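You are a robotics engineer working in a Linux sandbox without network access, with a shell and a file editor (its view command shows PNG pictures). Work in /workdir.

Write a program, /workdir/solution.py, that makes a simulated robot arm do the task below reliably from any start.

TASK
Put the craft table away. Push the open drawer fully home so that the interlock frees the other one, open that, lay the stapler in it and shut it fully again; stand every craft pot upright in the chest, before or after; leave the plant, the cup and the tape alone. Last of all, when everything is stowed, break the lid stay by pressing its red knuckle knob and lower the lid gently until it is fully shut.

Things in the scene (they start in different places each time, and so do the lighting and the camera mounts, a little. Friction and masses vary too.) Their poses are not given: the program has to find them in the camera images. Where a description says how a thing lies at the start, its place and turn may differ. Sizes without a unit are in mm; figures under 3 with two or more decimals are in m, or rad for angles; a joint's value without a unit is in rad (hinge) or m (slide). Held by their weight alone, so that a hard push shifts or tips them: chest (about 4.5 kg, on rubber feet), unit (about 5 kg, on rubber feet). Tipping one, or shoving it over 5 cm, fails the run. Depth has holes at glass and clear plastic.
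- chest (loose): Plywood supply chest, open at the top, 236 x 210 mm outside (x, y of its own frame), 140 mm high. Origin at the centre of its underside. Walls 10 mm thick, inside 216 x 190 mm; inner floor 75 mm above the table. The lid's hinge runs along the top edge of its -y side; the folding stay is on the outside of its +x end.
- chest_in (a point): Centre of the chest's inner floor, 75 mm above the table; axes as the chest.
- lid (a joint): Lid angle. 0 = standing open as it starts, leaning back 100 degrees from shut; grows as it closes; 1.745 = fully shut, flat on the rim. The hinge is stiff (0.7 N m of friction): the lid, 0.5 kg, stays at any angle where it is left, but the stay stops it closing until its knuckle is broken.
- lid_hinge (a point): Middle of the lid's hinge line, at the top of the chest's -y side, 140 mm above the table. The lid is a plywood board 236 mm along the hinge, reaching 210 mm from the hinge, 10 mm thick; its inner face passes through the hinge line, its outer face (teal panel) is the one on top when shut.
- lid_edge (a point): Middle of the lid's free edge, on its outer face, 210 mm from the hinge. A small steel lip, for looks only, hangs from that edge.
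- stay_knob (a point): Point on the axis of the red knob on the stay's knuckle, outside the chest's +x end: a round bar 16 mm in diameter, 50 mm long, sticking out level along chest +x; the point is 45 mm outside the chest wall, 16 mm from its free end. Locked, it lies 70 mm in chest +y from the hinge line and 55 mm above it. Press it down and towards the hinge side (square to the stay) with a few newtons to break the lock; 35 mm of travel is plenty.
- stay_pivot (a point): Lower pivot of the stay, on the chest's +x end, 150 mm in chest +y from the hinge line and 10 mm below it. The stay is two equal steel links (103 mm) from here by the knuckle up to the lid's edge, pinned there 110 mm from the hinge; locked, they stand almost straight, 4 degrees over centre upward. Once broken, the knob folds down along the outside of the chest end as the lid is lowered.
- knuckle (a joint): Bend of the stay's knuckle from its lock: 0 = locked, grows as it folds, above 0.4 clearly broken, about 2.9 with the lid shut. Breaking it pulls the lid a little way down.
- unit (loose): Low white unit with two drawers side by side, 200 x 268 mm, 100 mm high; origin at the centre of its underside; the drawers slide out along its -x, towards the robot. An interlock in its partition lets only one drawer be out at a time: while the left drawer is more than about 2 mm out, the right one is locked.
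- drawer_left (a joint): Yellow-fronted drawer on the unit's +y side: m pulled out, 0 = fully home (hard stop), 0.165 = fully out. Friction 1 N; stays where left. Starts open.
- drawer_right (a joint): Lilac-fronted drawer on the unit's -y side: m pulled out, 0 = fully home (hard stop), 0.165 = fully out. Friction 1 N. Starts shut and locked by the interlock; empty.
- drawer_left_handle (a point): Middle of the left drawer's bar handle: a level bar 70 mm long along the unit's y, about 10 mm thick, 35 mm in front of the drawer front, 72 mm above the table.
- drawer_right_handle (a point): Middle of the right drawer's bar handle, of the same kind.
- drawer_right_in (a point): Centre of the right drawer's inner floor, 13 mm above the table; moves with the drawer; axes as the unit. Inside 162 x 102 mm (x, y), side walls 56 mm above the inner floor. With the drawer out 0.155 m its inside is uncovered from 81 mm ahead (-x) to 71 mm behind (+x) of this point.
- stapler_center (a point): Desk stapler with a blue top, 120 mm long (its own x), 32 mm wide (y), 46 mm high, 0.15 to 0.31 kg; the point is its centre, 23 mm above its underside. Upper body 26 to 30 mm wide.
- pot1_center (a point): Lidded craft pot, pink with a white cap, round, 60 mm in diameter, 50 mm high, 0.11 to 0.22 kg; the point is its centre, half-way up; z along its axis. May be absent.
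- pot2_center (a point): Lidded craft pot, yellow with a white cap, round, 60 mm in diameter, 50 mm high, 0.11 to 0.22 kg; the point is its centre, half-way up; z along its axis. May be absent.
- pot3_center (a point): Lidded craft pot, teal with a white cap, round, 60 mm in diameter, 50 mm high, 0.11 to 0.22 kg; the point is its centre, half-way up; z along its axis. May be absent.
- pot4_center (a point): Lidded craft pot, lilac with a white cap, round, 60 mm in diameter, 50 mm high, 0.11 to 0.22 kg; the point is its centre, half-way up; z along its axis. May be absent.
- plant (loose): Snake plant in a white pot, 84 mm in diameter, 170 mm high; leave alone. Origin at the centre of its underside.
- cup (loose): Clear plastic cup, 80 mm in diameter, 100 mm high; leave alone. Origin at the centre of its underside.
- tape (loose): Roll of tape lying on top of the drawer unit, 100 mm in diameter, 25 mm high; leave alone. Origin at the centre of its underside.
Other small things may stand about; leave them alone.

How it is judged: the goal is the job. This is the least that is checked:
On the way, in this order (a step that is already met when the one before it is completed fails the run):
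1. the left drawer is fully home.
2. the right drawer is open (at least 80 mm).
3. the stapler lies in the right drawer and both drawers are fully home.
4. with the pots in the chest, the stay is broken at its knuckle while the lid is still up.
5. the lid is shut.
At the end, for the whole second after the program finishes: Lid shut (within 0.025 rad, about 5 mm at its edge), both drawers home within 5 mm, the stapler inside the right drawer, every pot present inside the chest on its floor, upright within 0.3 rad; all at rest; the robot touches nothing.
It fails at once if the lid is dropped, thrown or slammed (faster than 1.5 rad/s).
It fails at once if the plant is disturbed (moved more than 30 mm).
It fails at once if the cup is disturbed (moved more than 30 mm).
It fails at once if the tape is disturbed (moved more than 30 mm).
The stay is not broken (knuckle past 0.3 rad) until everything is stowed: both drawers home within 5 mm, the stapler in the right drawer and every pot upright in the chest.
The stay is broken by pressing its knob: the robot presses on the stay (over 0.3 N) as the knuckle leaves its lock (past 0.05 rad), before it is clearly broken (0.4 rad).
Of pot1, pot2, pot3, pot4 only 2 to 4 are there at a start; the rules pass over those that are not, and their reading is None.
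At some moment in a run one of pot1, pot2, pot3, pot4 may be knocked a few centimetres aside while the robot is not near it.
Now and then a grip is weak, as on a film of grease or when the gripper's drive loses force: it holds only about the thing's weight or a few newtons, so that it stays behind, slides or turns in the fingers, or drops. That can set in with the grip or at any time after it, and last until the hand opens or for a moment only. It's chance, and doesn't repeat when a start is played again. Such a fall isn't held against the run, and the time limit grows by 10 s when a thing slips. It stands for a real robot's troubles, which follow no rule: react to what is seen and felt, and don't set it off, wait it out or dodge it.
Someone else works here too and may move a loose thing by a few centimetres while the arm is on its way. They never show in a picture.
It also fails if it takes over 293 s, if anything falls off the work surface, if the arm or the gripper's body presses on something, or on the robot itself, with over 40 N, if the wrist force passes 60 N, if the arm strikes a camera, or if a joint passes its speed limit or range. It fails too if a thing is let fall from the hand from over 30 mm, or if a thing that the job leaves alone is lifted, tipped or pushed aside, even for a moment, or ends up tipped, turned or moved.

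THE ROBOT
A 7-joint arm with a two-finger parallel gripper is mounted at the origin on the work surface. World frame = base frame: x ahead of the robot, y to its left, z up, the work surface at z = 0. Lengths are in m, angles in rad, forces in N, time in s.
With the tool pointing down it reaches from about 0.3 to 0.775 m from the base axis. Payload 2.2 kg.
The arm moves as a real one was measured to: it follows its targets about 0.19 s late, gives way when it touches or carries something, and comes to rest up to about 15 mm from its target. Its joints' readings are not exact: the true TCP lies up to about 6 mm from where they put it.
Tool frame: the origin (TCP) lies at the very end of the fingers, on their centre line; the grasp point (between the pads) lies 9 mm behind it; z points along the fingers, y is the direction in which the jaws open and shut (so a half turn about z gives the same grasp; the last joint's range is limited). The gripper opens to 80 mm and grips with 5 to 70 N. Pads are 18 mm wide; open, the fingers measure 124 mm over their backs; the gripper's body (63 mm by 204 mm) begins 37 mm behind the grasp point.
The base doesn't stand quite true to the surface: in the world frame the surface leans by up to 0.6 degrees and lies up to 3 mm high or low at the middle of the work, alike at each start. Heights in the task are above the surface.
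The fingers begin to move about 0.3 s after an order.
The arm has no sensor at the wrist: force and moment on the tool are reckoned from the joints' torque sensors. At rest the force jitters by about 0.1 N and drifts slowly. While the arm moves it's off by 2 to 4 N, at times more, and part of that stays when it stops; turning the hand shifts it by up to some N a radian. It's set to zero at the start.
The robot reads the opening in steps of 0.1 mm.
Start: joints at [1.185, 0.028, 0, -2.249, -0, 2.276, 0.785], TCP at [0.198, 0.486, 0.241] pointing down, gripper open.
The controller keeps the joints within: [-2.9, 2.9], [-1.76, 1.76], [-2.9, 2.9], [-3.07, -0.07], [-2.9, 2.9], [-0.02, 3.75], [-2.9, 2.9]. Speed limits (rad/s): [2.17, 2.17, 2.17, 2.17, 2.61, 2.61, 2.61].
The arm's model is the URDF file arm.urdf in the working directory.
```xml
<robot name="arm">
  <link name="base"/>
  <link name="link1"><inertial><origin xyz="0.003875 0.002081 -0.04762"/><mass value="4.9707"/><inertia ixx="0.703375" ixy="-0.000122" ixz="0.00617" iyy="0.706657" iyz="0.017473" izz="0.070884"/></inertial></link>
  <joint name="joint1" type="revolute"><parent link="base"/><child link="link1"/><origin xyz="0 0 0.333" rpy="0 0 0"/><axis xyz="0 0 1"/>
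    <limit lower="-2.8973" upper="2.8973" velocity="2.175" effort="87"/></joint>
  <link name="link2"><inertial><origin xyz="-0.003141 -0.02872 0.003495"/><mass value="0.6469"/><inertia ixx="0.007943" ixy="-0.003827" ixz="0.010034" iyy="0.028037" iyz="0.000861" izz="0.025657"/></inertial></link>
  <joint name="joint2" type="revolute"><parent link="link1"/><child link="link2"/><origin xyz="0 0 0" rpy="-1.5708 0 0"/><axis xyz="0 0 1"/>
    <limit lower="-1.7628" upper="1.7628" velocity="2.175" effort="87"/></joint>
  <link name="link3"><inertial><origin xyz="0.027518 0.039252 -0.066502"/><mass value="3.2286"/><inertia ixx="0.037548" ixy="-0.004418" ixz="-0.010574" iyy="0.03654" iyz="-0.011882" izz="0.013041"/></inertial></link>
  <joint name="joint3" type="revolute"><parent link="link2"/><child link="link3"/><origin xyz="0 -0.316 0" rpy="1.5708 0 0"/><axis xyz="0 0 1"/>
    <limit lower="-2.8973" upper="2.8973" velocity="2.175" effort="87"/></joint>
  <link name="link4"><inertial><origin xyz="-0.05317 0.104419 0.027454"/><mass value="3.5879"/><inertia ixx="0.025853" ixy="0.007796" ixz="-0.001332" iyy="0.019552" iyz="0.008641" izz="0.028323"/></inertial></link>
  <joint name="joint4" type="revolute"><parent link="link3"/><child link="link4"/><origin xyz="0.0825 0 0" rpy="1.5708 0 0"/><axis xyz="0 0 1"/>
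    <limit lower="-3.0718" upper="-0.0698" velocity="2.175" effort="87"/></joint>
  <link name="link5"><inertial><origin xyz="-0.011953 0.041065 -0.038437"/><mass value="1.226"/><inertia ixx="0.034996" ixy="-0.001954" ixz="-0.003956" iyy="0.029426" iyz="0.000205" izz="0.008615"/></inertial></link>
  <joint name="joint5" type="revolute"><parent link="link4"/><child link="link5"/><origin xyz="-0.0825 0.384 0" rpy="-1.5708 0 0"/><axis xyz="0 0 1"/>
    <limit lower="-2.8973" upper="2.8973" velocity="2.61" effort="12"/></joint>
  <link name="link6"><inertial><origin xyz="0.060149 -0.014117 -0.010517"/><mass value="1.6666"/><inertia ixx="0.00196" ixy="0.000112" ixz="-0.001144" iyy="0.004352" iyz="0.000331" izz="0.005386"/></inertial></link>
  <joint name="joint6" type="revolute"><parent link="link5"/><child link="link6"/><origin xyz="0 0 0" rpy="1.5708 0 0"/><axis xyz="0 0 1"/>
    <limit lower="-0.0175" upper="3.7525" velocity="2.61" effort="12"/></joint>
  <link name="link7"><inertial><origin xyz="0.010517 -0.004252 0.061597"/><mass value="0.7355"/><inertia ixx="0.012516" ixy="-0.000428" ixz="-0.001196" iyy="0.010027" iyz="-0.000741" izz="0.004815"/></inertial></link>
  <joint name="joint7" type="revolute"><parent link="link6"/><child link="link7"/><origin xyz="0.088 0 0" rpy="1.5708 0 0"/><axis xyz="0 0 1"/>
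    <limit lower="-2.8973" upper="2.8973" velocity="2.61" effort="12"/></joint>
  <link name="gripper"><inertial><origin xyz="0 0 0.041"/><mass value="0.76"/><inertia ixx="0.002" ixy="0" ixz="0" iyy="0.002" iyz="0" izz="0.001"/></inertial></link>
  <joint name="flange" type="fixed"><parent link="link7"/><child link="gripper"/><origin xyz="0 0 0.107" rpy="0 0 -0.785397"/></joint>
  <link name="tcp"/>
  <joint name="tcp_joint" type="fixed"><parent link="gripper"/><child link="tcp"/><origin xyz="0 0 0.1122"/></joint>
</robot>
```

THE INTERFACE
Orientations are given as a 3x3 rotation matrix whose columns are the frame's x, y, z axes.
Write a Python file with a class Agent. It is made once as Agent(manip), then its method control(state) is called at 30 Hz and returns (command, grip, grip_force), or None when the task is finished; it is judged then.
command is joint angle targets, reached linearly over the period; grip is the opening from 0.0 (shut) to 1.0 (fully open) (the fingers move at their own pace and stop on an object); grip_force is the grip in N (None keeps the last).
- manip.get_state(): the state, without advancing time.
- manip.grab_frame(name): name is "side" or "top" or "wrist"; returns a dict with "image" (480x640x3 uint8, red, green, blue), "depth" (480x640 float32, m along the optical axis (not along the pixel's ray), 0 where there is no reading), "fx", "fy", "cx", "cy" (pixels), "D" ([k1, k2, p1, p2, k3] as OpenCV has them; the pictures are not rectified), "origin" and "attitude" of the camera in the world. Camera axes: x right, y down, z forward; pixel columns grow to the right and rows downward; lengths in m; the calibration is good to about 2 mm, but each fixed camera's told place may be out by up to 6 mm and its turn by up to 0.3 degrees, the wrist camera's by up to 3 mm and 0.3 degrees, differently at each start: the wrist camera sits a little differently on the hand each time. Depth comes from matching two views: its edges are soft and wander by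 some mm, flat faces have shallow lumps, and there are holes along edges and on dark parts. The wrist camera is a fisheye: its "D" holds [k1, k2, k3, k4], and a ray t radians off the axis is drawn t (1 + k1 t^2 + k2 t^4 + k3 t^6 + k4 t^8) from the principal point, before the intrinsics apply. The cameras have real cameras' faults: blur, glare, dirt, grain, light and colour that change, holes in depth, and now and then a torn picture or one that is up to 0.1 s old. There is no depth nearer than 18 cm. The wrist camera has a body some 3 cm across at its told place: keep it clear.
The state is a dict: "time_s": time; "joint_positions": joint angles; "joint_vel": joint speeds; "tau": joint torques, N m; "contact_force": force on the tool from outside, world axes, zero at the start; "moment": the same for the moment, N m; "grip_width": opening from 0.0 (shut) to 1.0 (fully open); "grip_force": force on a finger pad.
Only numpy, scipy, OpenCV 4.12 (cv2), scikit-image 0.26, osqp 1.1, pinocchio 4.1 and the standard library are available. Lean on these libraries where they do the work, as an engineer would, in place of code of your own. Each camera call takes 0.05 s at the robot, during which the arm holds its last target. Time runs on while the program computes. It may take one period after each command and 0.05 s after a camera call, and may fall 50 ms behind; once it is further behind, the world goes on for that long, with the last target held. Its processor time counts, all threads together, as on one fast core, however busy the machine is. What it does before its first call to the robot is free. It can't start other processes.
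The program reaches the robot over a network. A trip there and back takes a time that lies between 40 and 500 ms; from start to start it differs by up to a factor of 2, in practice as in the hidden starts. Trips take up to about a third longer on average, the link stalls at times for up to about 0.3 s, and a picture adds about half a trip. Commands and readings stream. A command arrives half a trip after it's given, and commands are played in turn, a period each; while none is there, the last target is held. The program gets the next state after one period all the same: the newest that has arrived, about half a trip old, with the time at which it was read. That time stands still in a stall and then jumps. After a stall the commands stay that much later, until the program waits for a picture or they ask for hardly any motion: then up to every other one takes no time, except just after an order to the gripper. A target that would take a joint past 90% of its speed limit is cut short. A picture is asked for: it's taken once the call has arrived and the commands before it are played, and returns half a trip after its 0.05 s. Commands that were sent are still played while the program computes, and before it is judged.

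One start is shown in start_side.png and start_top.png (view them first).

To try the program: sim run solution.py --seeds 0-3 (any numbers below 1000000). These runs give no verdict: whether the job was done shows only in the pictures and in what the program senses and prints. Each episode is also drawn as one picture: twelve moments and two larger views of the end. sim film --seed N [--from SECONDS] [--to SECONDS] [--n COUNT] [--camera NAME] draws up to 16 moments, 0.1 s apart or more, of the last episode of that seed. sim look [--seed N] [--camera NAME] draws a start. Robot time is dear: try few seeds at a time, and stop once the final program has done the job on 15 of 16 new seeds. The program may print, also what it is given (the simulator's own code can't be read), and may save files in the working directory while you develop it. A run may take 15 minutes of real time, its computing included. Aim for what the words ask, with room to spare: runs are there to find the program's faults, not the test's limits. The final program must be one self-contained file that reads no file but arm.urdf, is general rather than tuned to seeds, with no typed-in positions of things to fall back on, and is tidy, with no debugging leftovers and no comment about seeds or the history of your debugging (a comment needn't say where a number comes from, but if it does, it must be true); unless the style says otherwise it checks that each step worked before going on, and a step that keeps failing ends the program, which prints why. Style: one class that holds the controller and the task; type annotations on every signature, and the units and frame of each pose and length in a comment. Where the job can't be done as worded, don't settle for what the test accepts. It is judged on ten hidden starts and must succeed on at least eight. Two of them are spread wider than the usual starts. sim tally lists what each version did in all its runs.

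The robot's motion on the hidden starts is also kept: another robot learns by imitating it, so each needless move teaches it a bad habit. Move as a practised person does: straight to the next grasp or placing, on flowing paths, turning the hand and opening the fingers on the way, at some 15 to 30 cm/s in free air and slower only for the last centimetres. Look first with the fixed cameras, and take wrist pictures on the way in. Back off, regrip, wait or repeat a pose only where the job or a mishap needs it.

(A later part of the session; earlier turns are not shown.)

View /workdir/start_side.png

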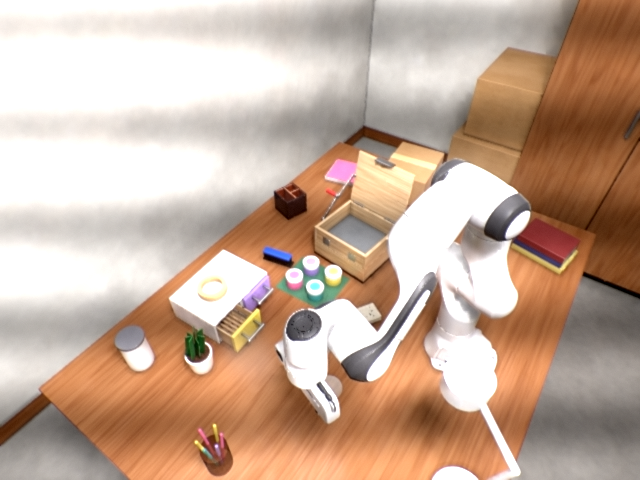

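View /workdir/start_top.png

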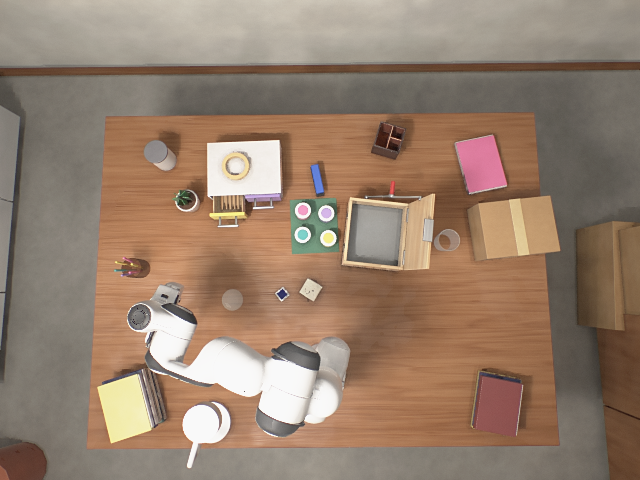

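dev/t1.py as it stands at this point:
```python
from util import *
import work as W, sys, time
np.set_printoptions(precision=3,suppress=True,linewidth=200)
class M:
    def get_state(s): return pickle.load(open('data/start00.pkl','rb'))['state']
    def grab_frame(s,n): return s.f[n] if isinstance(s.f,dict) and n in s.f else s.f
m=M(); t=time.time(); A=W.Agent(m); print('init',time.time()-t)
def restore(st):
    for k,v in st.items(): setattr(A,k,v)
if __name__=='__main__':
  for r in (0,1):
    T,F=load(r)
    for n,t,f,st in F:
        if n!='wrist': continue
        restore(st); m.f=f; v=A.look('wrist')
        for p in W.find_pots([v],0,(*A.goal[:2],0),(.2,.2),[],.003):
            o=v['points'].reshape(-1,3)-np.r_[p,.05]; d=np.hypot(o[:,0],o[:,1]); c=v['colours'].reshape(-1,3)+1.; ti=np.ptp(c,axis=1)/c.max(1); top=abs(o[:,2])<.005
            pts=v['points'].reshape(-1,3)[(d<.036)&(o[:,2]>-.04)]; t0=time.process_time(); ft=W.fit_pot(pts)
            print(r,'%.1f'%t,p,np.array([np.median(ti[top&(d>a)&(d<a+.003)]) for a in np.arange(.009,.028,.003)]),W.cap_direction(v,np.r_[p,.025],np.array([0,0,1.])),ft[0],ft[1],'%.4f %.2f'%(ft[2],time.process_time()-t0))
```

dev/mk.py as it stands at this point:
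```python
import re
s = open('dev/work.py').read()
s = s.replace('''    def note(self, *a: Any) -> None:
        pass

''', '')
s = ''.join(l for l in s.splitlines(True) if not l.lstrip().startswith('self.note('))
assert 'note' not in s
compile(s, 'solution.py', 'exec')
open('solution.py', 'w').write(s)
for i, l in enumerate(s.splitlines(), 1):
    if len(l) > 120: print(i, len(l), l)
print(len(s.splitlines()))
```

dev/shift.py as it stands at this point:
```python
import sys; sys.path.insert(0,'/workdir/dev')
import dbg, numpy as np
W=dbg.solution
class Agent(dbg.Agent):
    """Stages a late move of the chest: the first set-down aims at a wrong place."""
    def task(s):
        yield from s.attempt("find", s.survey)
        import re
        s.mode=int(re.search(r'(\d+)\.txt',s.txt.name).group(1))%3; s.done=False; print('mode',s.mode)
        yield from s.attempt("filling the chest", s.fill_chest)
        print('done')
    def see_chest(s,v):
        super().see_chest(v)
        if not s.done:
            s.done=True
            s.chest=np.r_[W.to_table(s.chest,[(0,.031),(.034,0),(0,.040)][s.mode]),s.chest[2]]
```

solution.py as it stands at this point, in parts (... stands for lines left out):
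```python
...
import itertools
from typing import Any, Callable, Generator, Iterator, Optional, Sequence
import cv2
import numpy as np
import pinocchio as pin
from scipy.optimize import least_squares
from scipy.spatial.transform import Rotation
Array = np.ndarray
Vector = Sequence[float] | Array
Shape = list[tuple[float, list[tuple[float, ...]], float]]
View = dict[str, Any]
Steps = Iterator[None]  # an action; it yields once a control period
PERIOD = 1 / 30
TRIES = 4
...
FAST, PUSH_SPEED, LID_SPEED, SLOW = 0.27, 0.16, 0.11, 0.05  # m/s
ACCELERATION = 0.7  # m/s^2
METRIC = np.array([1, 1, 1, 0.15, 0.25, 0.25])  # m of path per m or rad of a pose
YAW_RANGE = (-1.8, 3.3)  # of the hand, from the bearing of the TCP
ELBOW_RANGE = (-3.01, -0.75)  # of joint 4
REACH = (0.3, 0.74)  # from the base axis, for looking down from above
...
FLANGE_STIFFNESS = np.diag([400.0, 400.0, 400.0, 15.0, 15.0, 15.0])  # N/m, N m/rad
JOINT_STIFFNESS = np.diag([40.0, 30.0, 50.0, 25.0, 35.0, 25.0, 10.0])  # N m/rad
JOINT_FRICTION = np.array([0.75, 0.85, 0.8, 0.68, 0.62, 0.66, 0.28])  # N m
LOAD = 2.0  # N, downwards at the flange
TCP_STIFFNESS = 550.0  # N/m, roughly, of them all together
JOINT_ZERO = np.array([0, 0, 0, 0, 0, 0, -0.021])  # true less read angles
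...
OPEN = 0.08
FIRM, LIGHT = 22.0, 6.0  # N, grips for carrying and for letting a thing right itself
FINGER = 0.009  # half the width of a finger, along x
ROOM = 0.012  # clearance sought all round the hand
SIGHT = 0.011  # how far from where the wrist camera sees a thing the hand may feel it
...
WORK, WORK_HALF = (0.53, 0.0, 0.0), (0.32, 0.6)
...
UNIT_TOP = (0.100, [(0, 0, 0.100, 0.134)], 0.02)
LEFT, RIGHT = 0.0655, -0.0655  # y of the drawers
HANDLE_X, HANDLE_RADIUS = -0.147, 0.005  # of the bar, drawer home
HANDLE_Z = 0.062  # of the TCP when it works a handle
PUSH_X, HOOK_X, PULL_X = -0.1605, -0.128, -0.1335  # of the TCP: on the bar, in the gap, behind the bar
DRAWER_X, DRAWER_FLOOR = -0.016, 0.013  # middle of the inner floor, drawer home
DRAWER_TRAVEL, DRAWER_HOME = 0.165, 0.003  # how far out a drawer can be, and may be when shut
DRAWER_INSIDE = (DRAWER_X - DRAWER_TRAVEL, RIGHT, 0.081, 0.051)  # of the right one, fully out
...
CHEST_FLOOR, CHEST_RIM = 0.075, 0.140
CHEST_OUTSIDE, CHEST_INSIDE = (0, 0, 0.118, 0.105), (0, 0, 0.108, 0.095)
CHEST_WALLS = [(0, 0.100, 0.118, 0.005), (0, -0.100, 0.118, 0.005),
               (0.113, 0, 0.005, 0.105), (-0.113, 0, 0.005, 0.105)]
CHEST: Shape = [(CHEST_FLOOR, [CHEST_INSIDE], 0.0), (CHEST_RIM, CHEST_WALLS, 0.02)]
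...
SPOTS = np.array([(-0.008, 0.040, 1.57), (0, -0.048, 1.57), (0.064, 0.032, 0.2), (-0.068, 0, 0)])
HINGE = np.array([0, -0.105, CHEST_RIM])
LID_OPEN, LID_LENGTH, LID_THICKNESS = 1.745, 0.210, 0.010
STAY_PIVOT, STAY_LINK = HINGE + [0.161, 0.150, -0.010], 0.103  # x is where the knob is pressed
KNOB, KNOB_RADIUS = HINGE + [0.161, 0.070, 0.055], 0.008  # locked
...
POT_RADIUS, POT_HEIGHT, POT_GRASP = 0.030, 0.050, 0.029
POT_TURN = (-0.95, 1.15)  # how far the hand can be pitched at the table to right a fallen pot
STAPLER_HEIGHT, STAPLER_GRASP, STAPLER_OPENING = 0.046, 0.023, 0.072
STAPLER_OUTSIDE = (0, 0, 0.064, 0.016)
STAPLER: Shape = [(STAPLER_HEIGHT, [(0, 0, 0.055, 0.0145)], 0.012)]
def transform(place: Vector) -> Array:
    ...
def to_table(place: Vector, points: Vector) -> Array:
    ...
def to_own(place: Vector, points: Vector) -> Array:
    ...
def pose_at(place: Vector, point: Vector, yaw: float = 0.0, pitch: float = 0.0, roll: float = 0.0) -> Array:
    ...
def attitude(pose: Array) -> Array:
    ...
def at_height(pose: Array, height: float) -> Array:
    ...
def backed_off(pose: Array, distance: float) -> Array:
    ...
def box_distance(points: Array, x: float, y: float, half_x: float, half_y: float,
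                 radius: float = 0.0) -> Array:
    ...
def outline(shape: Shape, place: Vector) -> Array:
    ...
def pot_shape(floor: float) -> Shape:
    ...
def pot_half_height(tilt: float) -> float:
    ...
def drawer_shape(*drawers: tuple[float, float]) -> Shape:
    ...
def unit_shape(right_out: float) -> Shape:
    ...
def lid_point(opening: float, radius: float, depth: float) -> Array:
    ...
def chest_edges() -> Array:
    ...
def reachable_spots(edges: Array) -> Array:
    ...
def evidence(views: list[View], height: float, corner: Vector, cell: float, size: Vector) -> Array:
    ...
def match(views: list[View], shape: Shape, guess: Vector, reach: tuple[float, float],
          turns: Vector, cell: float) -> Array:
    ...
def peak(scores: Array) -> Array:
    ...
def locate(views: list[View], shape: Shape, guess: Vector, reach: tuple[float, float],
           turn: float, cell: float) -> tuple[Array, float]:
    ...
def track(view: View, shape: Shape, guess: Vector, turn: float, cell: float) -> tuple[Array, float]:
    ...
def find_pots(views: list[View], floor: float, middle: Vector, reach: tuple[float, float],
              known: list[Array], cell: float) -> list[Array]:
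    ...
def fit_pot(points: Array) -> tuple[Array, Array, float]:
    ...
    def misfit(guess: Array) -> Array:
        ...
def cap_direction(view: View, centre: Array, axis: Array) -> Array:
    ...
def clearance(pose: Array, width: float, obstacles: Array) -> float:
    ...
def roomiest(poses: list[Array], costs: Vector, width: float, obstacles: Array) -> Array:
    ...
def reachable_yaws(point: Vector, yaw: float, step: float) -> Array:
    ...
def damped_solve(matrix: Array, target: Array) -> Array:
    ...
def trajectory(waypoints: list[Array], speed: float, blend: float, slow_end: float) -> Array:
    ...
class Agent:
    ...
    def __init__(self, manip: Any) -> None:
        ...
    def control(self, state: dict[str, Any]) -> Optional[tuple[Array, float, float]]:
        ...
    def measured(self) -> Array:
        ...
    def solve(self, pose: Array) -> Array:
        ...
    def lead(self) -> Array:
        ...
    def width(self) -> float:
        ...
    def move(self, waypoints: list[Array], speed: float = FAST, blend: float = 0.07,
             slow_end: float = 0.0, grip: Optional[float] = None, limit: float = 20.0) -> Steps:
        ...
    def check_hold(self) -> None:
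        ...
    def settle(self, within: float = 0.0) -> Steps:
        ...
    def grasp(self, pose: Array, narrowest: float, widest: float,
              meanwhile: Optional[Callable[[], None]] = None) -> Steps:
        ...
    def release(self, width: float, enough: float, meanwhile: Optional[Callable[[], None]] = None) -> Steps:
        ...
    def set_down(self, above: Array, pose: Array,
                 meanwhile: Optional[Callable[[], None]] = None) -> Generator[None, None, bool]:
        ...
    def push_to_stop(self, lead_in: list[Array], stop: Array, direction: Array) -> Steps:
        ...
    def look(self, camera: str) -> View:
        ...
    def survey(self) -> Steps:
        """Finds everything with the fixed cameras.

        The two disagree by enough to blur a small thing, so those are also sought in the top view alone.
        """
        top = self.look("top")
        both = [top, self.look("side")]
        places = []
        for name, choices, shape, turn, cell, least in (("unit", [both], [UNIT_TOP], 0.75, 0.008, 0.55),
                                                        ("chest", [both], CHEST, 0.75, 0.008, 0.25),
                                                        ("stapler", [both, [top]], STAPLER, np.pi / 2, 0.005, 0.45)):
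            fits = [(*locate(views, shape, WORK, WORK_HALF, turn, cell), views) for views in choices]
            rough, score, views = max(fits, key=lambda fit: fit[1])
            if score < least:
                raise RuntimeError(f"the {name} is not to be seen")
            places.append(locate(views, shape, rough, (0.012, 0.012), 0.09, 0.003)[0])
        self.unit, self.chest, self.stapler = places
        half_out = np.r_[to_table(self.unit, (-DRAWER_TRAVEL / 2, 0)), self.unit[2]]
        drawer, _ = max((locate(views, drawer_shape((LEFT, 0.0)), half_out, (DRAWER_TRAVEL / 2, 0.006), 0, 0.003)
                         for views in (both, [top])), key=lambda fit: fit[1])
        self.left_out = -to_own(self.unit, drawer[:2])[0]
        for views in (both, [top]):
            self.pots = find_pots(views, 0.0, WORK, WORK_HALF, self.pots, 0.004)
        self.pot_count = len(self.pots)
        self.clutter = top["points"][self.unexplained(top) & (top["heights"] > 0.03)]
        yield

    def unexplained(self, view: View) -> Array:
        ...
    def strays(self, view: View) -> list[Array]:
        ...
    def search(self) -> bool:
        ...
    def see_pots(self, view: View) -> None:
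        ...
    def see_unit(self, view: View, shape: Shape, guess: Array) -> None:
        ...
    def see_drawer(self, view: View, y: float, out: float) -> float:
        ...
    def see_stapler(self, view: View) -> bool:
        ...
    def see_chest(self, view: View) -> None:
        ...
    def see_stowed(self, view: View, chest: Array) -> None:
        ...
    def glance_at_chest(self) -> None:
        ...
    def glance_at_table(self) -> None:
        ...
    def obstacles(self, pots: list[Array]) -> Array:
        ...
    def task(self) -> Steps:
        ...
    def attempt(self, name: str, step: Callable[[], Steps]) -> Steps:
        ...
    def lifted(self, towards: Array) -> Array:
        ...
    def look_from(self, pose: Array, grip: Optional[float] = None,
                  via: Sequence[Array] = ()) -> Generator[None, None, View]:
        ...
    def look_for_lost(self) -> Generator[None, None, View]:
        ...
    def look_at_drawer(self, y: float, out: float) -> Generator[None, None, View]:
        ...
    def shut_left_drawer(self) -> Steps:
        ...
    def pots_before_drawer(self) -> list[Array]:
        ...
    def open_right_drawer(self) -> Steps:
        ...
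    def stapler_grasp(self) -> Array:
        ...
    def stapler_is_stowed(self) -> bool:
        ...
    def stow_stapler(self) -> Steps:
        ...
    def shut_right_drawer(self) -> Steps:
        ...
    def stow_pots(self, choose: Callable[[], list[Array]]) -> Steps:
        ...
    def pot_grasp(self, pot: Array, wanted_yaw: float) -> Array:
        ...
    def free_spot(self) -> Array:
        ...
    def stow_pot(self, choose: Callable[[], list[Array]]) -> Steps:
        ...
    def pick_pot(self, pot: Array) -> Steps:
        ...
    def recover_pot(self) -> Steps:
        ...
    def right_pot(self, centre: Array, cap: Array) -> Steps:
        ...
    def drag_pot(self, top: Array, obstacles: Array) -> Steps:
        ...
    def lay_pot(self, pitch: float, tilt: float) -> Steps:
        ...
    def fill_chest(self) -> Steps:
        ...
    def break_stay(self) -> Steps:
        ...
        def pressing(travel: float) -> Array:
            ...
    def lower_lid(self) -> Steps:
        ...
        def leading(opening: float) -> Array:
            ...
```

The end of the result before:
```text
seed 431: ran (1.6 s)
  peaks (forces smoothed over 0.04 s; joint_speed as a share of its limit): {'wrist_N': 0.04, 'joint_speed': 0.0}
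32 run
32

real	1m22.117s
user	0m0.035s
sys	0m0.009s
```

```bash
cd /workdir && cat > dev/t18.py <<'EOF'
import sys,glob; sys.path.insert(0,'dev')
from t1 import *
sc=[]
A.note=lambda *a: sc.append(a[2]) if a[0] in('unit','chest','stapler') else None
for i,fn in enumerate(sorted(glob.glob('data/sv/*.pkl'))):
    m.f=pickle.load(open(fn,'rb')); A.lenses={}; A.pots=[]; A.right_out=0; A.stapler_waits=True; A.stowed=[]; sc.clear(); list(A.survey())
    U,C=A.unit,A.chest; n=len(A.pots); lo=A.left_out
    # left push
    lp=max(min(W.clearance(W.pose_at(U,(W.PUSH_X-d,W.LEFT-.02-.03*l,W.HANDLE_Z),roll=l),0.,A.clutter) for d in np.linspace(0,lo+.025,8)) for l in (0,.1,.2))
    A.left_out=0; pc=[]
    def take(ch):
        while ch():
            p=min(ch(),key=lambda p:np.linalg.norm(p-U[:2])); g=A.pot_grasp(p,C[2]+1.57)
            A.pots=[q for q in A.pots if q is not p]; pc.append(W.clearance(g,W.OPEN,A.obstacles(A.pots)))
    take(A.pots_before_drawer); first=len(pc)
    hook=min(W.clearance(W.pose_at(U,(W.HOOK_X-d,W.RIGHT,W.HANDLE_Z)),0.,np.vstack([A.clutter,W.to_table(C,A.chest_edges)]+[W.outline(W.pot_shape(0),(*p,0)) for p in A.pots])) for d in np.linspace(0,.22,8))
    A.right_out=W.DRAWER_TRAVEL; A.stapler_waits=False
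    g=A.stapler_grasp(); cl=W.clearance(g,W.STAPLER_OPENING,A.obstacles(A.pots))
    dn=W.clearance(W.pose_at(U,(W.DRAWER_INSIDE[0]-.004,W.RIGHT,.036)),.045,np.vstack([A.clutter]+[W.outline(W.pot_shape(0),(*p,0)) for p in A.pots]))
    A.right_out=0; take(lambda:A.pots)
    kn=W.pose_at(C,W.KNOB-[0,0.01,.035],np.pi/2,-.5)
    print('%2d sc %.2f %.2f %.2f n%d/%d out %.3f'%(i,*sc,n,first,lo),'U',U.round(2),'C',C.round(2),'| left %3.0f hook %3.0f stap gap %3.0f roll %5.2f turn %5.2f cl %3.0f dn %3.0f pots %3.0f knob %3.0f | rmin %.3f rst %.3f rknob %.2f'%(lp*1e3,hook*1e3,1e3*W.box_distance(W.to_own(U,A.stapler[:2]),*W.UNIT_TOP[1][0]),g[5],g[3]-U[2],cl*1e3,dn*1e3,min(pc)*1e3,1e3*W.clearance(kn,0.,A.clutter),np.linalg.norm(W.to_table(U,(W.PUSH_X-.185,W.RIGHT))),np.linalg.norm(g[:2]),np.linalg.norm(kn[:2])))
EOF
python3 dev/t18.py
```

```text
init 5.29274845123291
 0 sc 0.83 0.43 0.91 n4/0 out 0.106 U [ 0.61  0.25 -0.02] C [ 0.44 -0.33 -0.03] | left  69 hook  20 stap gap 261 roll  0.00 turn -0.28 cl  51 dn  77 pots  13 knob  63 | rmin 0.320 rst 0.689 rknob 0.71
 1 sc 0.75 0.46 0.90 n4/0 out 0.094 U [0.63 0.24 0.09] C [ 0.36 -0.3   0.13] | left  63 hook  13 stap gap 156 roll  0.00 turn -0.65 cl  40 dn  32 pots  14 knob  60 | rmin 0.324 rst 0.695 rknob 0.61
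 2 sc 0.80 0.46 0.88 n3/0 out 0.061 U [0.62 0.37 0.1 ] C [ 0.46 -0.24  0.12] | left  43 hook  16 stap gap 108 roll  0.15 turn  0.44 cl  12 dn  61 pots  18 knob  53 | rmin 0.394 rst 0.673 rknob 0.68
 3 sc 0.80 0.46 0.89 n4/0 out 0.085 U [0.65 0.31 0.07] C [ 0.39 -0.25 -0.07] | left  45 hook  58 stap gap 122 roll  0.00 turn  0.54 cl  18 dn  32 pots   3 knob  47 | rmin 0.381 rst 0.677 rknob 0.63
 4 sc 0.77 0.44 0.89 n3/0 out 0.068 U [0.7  0.25 0.08] C [ 0.35 -0.24 -0.01] | left  77 hook  13 stap gap 206 roll  0.00 turn -0.48 cl  73 dn  32 pots  12 knob  42 | rmin 0.397 rst 0.711 rknob 0.58
 5 sc 0.76 0.39 0.89 n2/0 out 0.099 U [0.64 0.34 0.01] C [ 0.39 -0.28  0.16] | left  55 hook  14 stap gap 216 roll  0.00 turn  0.63 cl  19 dn  68 pots  29 knob  64 | rmin 0.397 rst 0.602 rknob 0.63
 6 sc 0.84 0.51 0.87 n4/0 out 0.095 U [0.61 0.37 0.01] C [ 0.39 -0.22  0.02] | left  35 hook  35 stap gap 159 roll  0.00 turn -0.35 cl  32 dn  82 pots  15 knob  50 | rmin 0.398 rst 0.677 rknob 0.61
 7 sc 0.77 0.46 0.90 n3/0 out 0.082 U [0.59 0.35 0.1 ] C [ 0.42 -0.24  0.  ] | left  36 hook  30 stap gap 122 roll  0.00 turn  0.28 cl  15 dn  79 pots  12 knob  35 | rmin 0.357 rst 0.698 rknob 0.65
 8 sc 0.73 0.43 0.90 n2/0 out 0.080 U [0.69 0.31 0.03] C [ 0.39 -0.26 -0.15] | left  36 hook  13 stap gap 113 roll  0.10 turn  0.23 cl  14 dn  32 pots  13 knob  45 | rmin 0.417 rst 0.645 rknob 0.64
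 9 sc 0.81 0.52 0.86 n2/0 out 0.079 U [0.71 0.26 0.  ] C [ 0.42 -0.31 -0.01] | left  50 hook  27 stap gap 169 roll  0.00 turn  0.12 cl  52 dn  68 pots  25 knob  42 | rmin 0.415 rst 0.678 rknob 0.68
10 sc 0.80 0.39 0.87 n3/0 out 0.055 U [0.68 0.25 0.11] C [ 0.4  -0.25  0.15] | left  61 hook  19 stap gap 123 roll  0.00 turn  0.56 cl  19 dn  32 pots  15 knob  68 | rmin 0.372 rst 0.662 rknob 0.62
11 sc 0.79 0.44 0.85 n3/0 out 0.052 U [0.71 0.26 0.12] C [ 0.42 -0.3   0.09] | left  92 hook  58 stap gap 161 roll  0.00 turn -0.21 cl  55 dn  32 pots  12 knob  77 | rmin 0.408 rst 0.678 rknob 0.67
12 sc 0.79 0.48 0.89 n2/0 out 0.081 U [ 0.66  0.36 -0.1 ] C [ 0.46 -0.21 -0.14] | left  71 hook  13 stap gap 111 roll  0.15 turn  0.28 cl  14 dn  32 pots  19 knob  29 | rmin 0.453 rst 0.618 rknob 0.67
13 sc 0.76 0.42 0.92 n4/0 out 0.076 U [0.59 0.37 0.03] C [ 0.39 -0.32  0.  ] | left  54 hook   7 stap gap 345 roll  0.00 turn  0.39 cl  19 dn  61 pots  12 knob  62 | rmin 0.385 rst 0.717 rknob 0.66
14 sc 0.76 0.41 0.90 n4/0 out 0.067 U [ 0.69  0.28 -0.05] C [ 0.49 -0.19 -0.15] | left  34 hook  46 stap gap 105 roll  0.20 turn -0.52 cl  12 dn  32 pots  12 knob  32 | rmin 0.412 rst 0.698 rknob 0.70
15 sc 0.79 0.47 0.86 n2/1 out 0.061 U [0.62 0.25 0.1 ] C [ 0.48 -0.3   0.02] | left  59 hook  20 stap gap 118 roll  0.00 turn -0.56 cl  15 dn  77 pots   5 knob  47 | rmin 0.318 rst 0.699 rknob 0.72
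16 sc 0.77 0.41 0.87 n4/0 out 0.084 U [0.69 0.25 0.04] C [ 0.38 -0.3   0.04] | left  42 hook  27 stap gap 208 roll  0.00 turn -0.50 cl  46 dn  69 pots  13 knob  91 | rmin 0.391 rst 0.660 rknob 0.64
17 sc 0.81 0.46 0.89 n4/0 out 0.053 U [0.62 0.2  0.07] C [ 0.41 -0.3  -0.02] | left  71 hook  11 stap gap 201 roll  0.00 turn -0.12 cl  36 dn  32 pots   8 knob  77 | rmin 0.303 rst 0.643 rknob 0.67
18 sc 0.80 0.45 0.86 n2/0 out 0.071 U [ 0.62  0.37 -0.03] C [ 0.41 -0.19 -0.11] | left  43 hook  12 stap gap 166 roll  0.00 turn -0.55 cl  36 dn  69 pots  15 knob  68 | rmin 0.416 rst 0.682 rknob 0.62
19 sc 0.76 0.48 0.90 n2/0 out 0.109 U [0.73 0.26 0.11] C [ 0.42 -0.25 -0.09] | left  50 hook  34 stap gap 246 roll  0.00 turn -0.36 cl  28 dn  80 pots  15 knob  44 | rmin 0.420 rst 0.665 rknob 0.66
20 sc 0.76 0.49 0.93 n2/0 out 0.067 U [ 0.64  0.29 -0.  ] C [ 0.41 -0.28 -0.03] | left  46 hook  45 stap gap 162 roll  0.00 turn  0.04 cl  46 dn  74 pots  25 knob  51 | rmin 0.369 rst 0.663 rknob 0.65
21 sc 0.82 0.41 0.91 n4/0 out 0.061 U [0.62 0.27 0.09] C [ 0.38 -0.32  0.14] | left   1 hook  37 stap gap 294 roll  0.00 turn -0.39 cl  66 dn  24 pots  14 knob  77 | rmin 0.332 rst 0.690 rknob 0.65
22 sc 0.82 0.43 0.91 n4/0 out 0.080 U [0.62 0.26 0.12] C [ 0.4  -0.34  0.01] | left  44 hook  57 stap gap 238 roll  0.00 turn  0.17 cl  27 dn  46 pots  12 knob  83 | rmin 0.320 rst 0.697 rknob 0.68
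23 sc 0.81 0.45 0.89 n2/0 out 0.050 U [0.61 0.28 0.07] C [ 0.41 -0.3  -0.08] | left  83 hook  18 stap gap 199 roll  0.00 turn -0.38 cl  76 dn  75 pots  37 knob  63 | rmin 0.326 rst 0.639 rknob 0.68
24 sc 0.84 0.45 0.87 n3/0 out 0.076 U [ 0.61  0.18 -0.03] C [ 0.39 -0.32  0.1 ] | left  41 hook  28 stap gap 145 roll  0.00 turn -0.34 cl  39 dn  32 pots  11 knob  58 | rmin 0.293 rst 0.708 rknob 0.66
25 sc 0.78 0.43 0.90 n4/0 out 0.114 U [0.69 0.33 0.06] C [ 0.43 -0.16  0.09] | left  60 hook  16 stap gap 106 roll  0.20 turn  0.32 cl  12 dn  32 pots   4 knob  34 | rmin 0.422 rst 0.693 rknob 0.62
26 sc 0.78 0.45 0.89 n4/0 out 0.052 U [0.6  0.36 0.1 ] C [ 0.44 -0.24  0.04] | left  40 hook  23 stap gap 210 roll  0.00 turn -0.76 cl  49 dn  42 pots  12 knob  45 | rmin 0.371 rst 0.697 rknob 0.67
27 sc 0.80 0.48 0.92 n4/0 out 0.115 U [0.65 0.33 0.05] C [ 0.48 -0.26 -0.05] | left  55 hook   9 stap gap 150 roll  0.00 turn -0.21 cl  43 dn  32 pots  13 knob  69 | rmin 0.393 rst 0.663 rknob 0.70
28 sc 0.75 0.39 0.91 n2/0 out 0.113 U [ 0.6   0.33 -0.14] C [ 0.39 -0.32 -0.07] | left  35 hook  19 stap gap 156 roll  0.00 turn -0.01 cl  53 dn  35 pots  13 knob  40 | rmin 0.401 rst 0.642 rknob 0.66
29 sc 0.79 0.41 0.91 n2/0 out 0.114 U [ 0.66  0.33 -0.1 ] C [ 0.43 -0.31  0.13] | left  40 hook  11 stap gap 165 roll  0.00 turn -0.67 cl  67 dn  66 pots  19 knob  36 | rmin 0.428 rst 0.715 rknob 0.68
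30 sc 0.82 0.50 0.88 n3/0 out 0.095 U [ 0.62  0.3  -0.08] C [ 0.43 -0.33  0.03] | left  30 hook  30 stap gap 229 roll  0.00 turn  0.40 cl  35 dn  74 pots  14 knob  32 | rmin 0.380 rst 0.655 rknob 0.69
31 sc 0.80 0.43 0.91 n2/0 out 0.089 U [0.6  0.25 0.08] C [ 0.43 -0.35  0.12] | left  58 hook  15 stap gap 250 roll  0.00 turn  0.36 cl  47 dn  47 pots  51 knob  80 | rmin 0.310 rst 0.634 rknob 0.71
```

```bash
cd /workdir && cat > dev/t19.py <<'EOF'
import sys,glob; sys.path.insert(0,'dev')
from t1 import *
import cv2
fs=sorted(glob.glob('data/sv/*.pkl')); tiles=[]
for i in (21,13,3,24):
    m.f=pickle.load(open(fs[i],'rb')); A.lenses={}; A.pots=[]; A.right_out=0; list(A.survey()); v=A.look('top')
    im=v['colours'][...,::-1].copy(); im[A.unexplained(v)&(v['heights']>.03)]=(0,0,255)
    tiles.append(cv2.resize(im[135:335,140:440],None,fx=2,fy=2,interpolation=0))
    if i==21:
        U=A.unit; c=A.clutter
        d=np.array([min(W.clearance(W.pose_at(U,(W.PUSH_X-d,W.LEFT-.02,W.HANDLE_Z)),0.,p[None]) for d in np.linspace(0,A.left_out+.025,4)) for p in c])
        k=np.argsort(d)[:8]; print(np.c_[W.to_own(U,c[k]),d[k]])
cv2.imwrite('pics/m.png',np.vstack([np.hstack(tiles[:2]),np.hstack(tiles[2:])]))
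EOF
python3 dev/t19.py
```

View /workdir/pics/m.png

```text
init 5.548574686050415
[[-0.242  0.031  0.061  0.001]
 [-0.245  0.031  0.06   0.002]
 [-0.243  0.05   0.06   0.002]
 [-0.244  0.046  0.06   0.002]
 [-0.247  0.046  0.059  0.003]
 [-0.246  0.028  0.06   0.003]
 [-0.242  0.027  0.061  0.003]
 [-0.241  0.035  0.058  0.004]]
```

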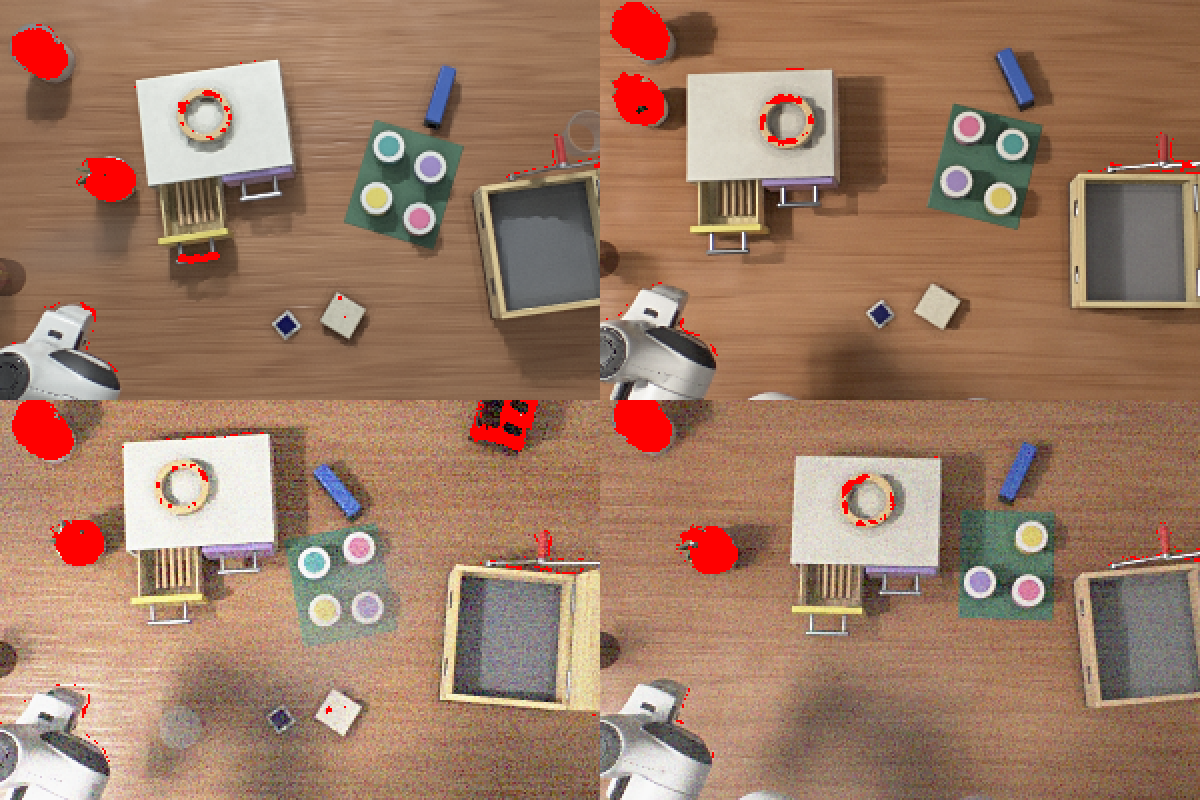

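```bash
cd /workdir && cat > dev/t20.py <<'EOF'
import sys,glob; sys.path.insert(0,'dev')
from t1 import *
sets=[pickle.load(open(f,'rb')) for f in sorted(glob.glob('data/sv/*.pkl'))]
for r in list(range(10))+[22,23,24,26,28,29,32]:
    T,F=load(r); sets.append({n:f for n,t,f,st in F[:2]})
def prof(choices,shape,ry,cell=.003):
    half=np.r_[W.to_table(A.unit,(-W.DRAWER_TRAVEL/2,0)),A.unit[2]]
    sc=np.max([W.match(vs,shape,half,(W.DRAWER_TRAVEL/2,ry),[0.],cell)[0].max(axis=0) for vs in choices],axis=0)
    out=W.DRAWER_TRAVEL/2-(np.arange(len(sc))-(len(sc)-1)/2)*cell
    b=sc.argmax(); far=abs(out-out[b])>.025
    return out[b],sc[b],sc[far].max()
R=[]
for i,d in enumerate(sets):
    m.f=d; A.lenses={}; A.pots=[]; list(A.survey()); vs=[A.look('top'),A.look('side')]
    sh=W.drawer_shape((W.LEFT,0.)); ch=(vs,vs[:1])
    wide=[(0.092,sh[0][1],0.022)]
    R.append(np.r_[prof(ch,sh,.006),prof(ch,sh[:1],.006),prof(ch,wide,.006)])
R=np.array(R)
for k,name in enumerate(('whole','front','front, wide rim')):
    r=R[:,3*k:3*k+3]; print(name,'margin min %.2f  5th %.2f median %.2f'%((r[:,1]-r[:,2]).min(),np.sort(r[:,1]-r[:,2])[4],np.median(r[:,1]-r[:,2])),'differs from whole at',np.where(abs(r[:,0]-R[:,0])>.012)[0])
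print(R[21])
EOF
python3 dev/t20.py
```

```text
init 5.159327983856201
whole margin min 0.01  5th 0.11 median 0.21 differs from whole at []
front margin min 0.47  5th 0.57 median 0.66 differs from whole at [21]
front, wide rim margin min 0.50  5th 0.61 median 0.72 differs from whole at [21]
[ 0.061  0.244  0.235  0.101  0.599  0.     0.101  0.609 -0.   ]
```

```bash
cd /workdir && python3 - <<'EOF'
s=open('dev/work.py').read()
a='''        drawer, _ = max((locate(views, drawer_shape((LEFT, 0.0)), half_out, (DRAWER_TRAVEL / 2, 0.006), 0, 0.003)
                         for views in (both, [top])), key=lambda fit: fit[1])
'''
assert a in s
s=s.replace(a,'''        front = drawer_shape((LEFT, 0.0))[:1]  # its handle is too thin for these cameras
        drawer, _ = max((locate(views, front, half_out, (DRAWER_TRAVEL / 2, 0.006), 0, 0.003)
                         for views in (both, [top])), key=lambda fit: fit[1])
''')
open('dev/work.py','w').write(s)
EOF
python3 dev/mk.py
cat > dev/who.py <<'EOF'
import sys; sys.path.insert(0,'/workdir/dev')
import work
class Agent(work.Agent):
    def task(s):
        yield from s.survey()
        print(s.unit.round(2), len(s.pots), round(s.left_out,3))
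EOF
sim run dev/who.py --seeds 424-425 | grep -A3 '^seed.*ran' | grep -v peaks
```

```text
1240
seed 424: ran (2.12 s, 0.31 s of it while the program computed)
  printed:
    [ 0.61  0.18 -0.03] 3 0.075
seed 425: ran (2.01 s, 0.33 s of it while the program computed)
  printed:
    [0.69 0.33 0.06] 4 0.114
```

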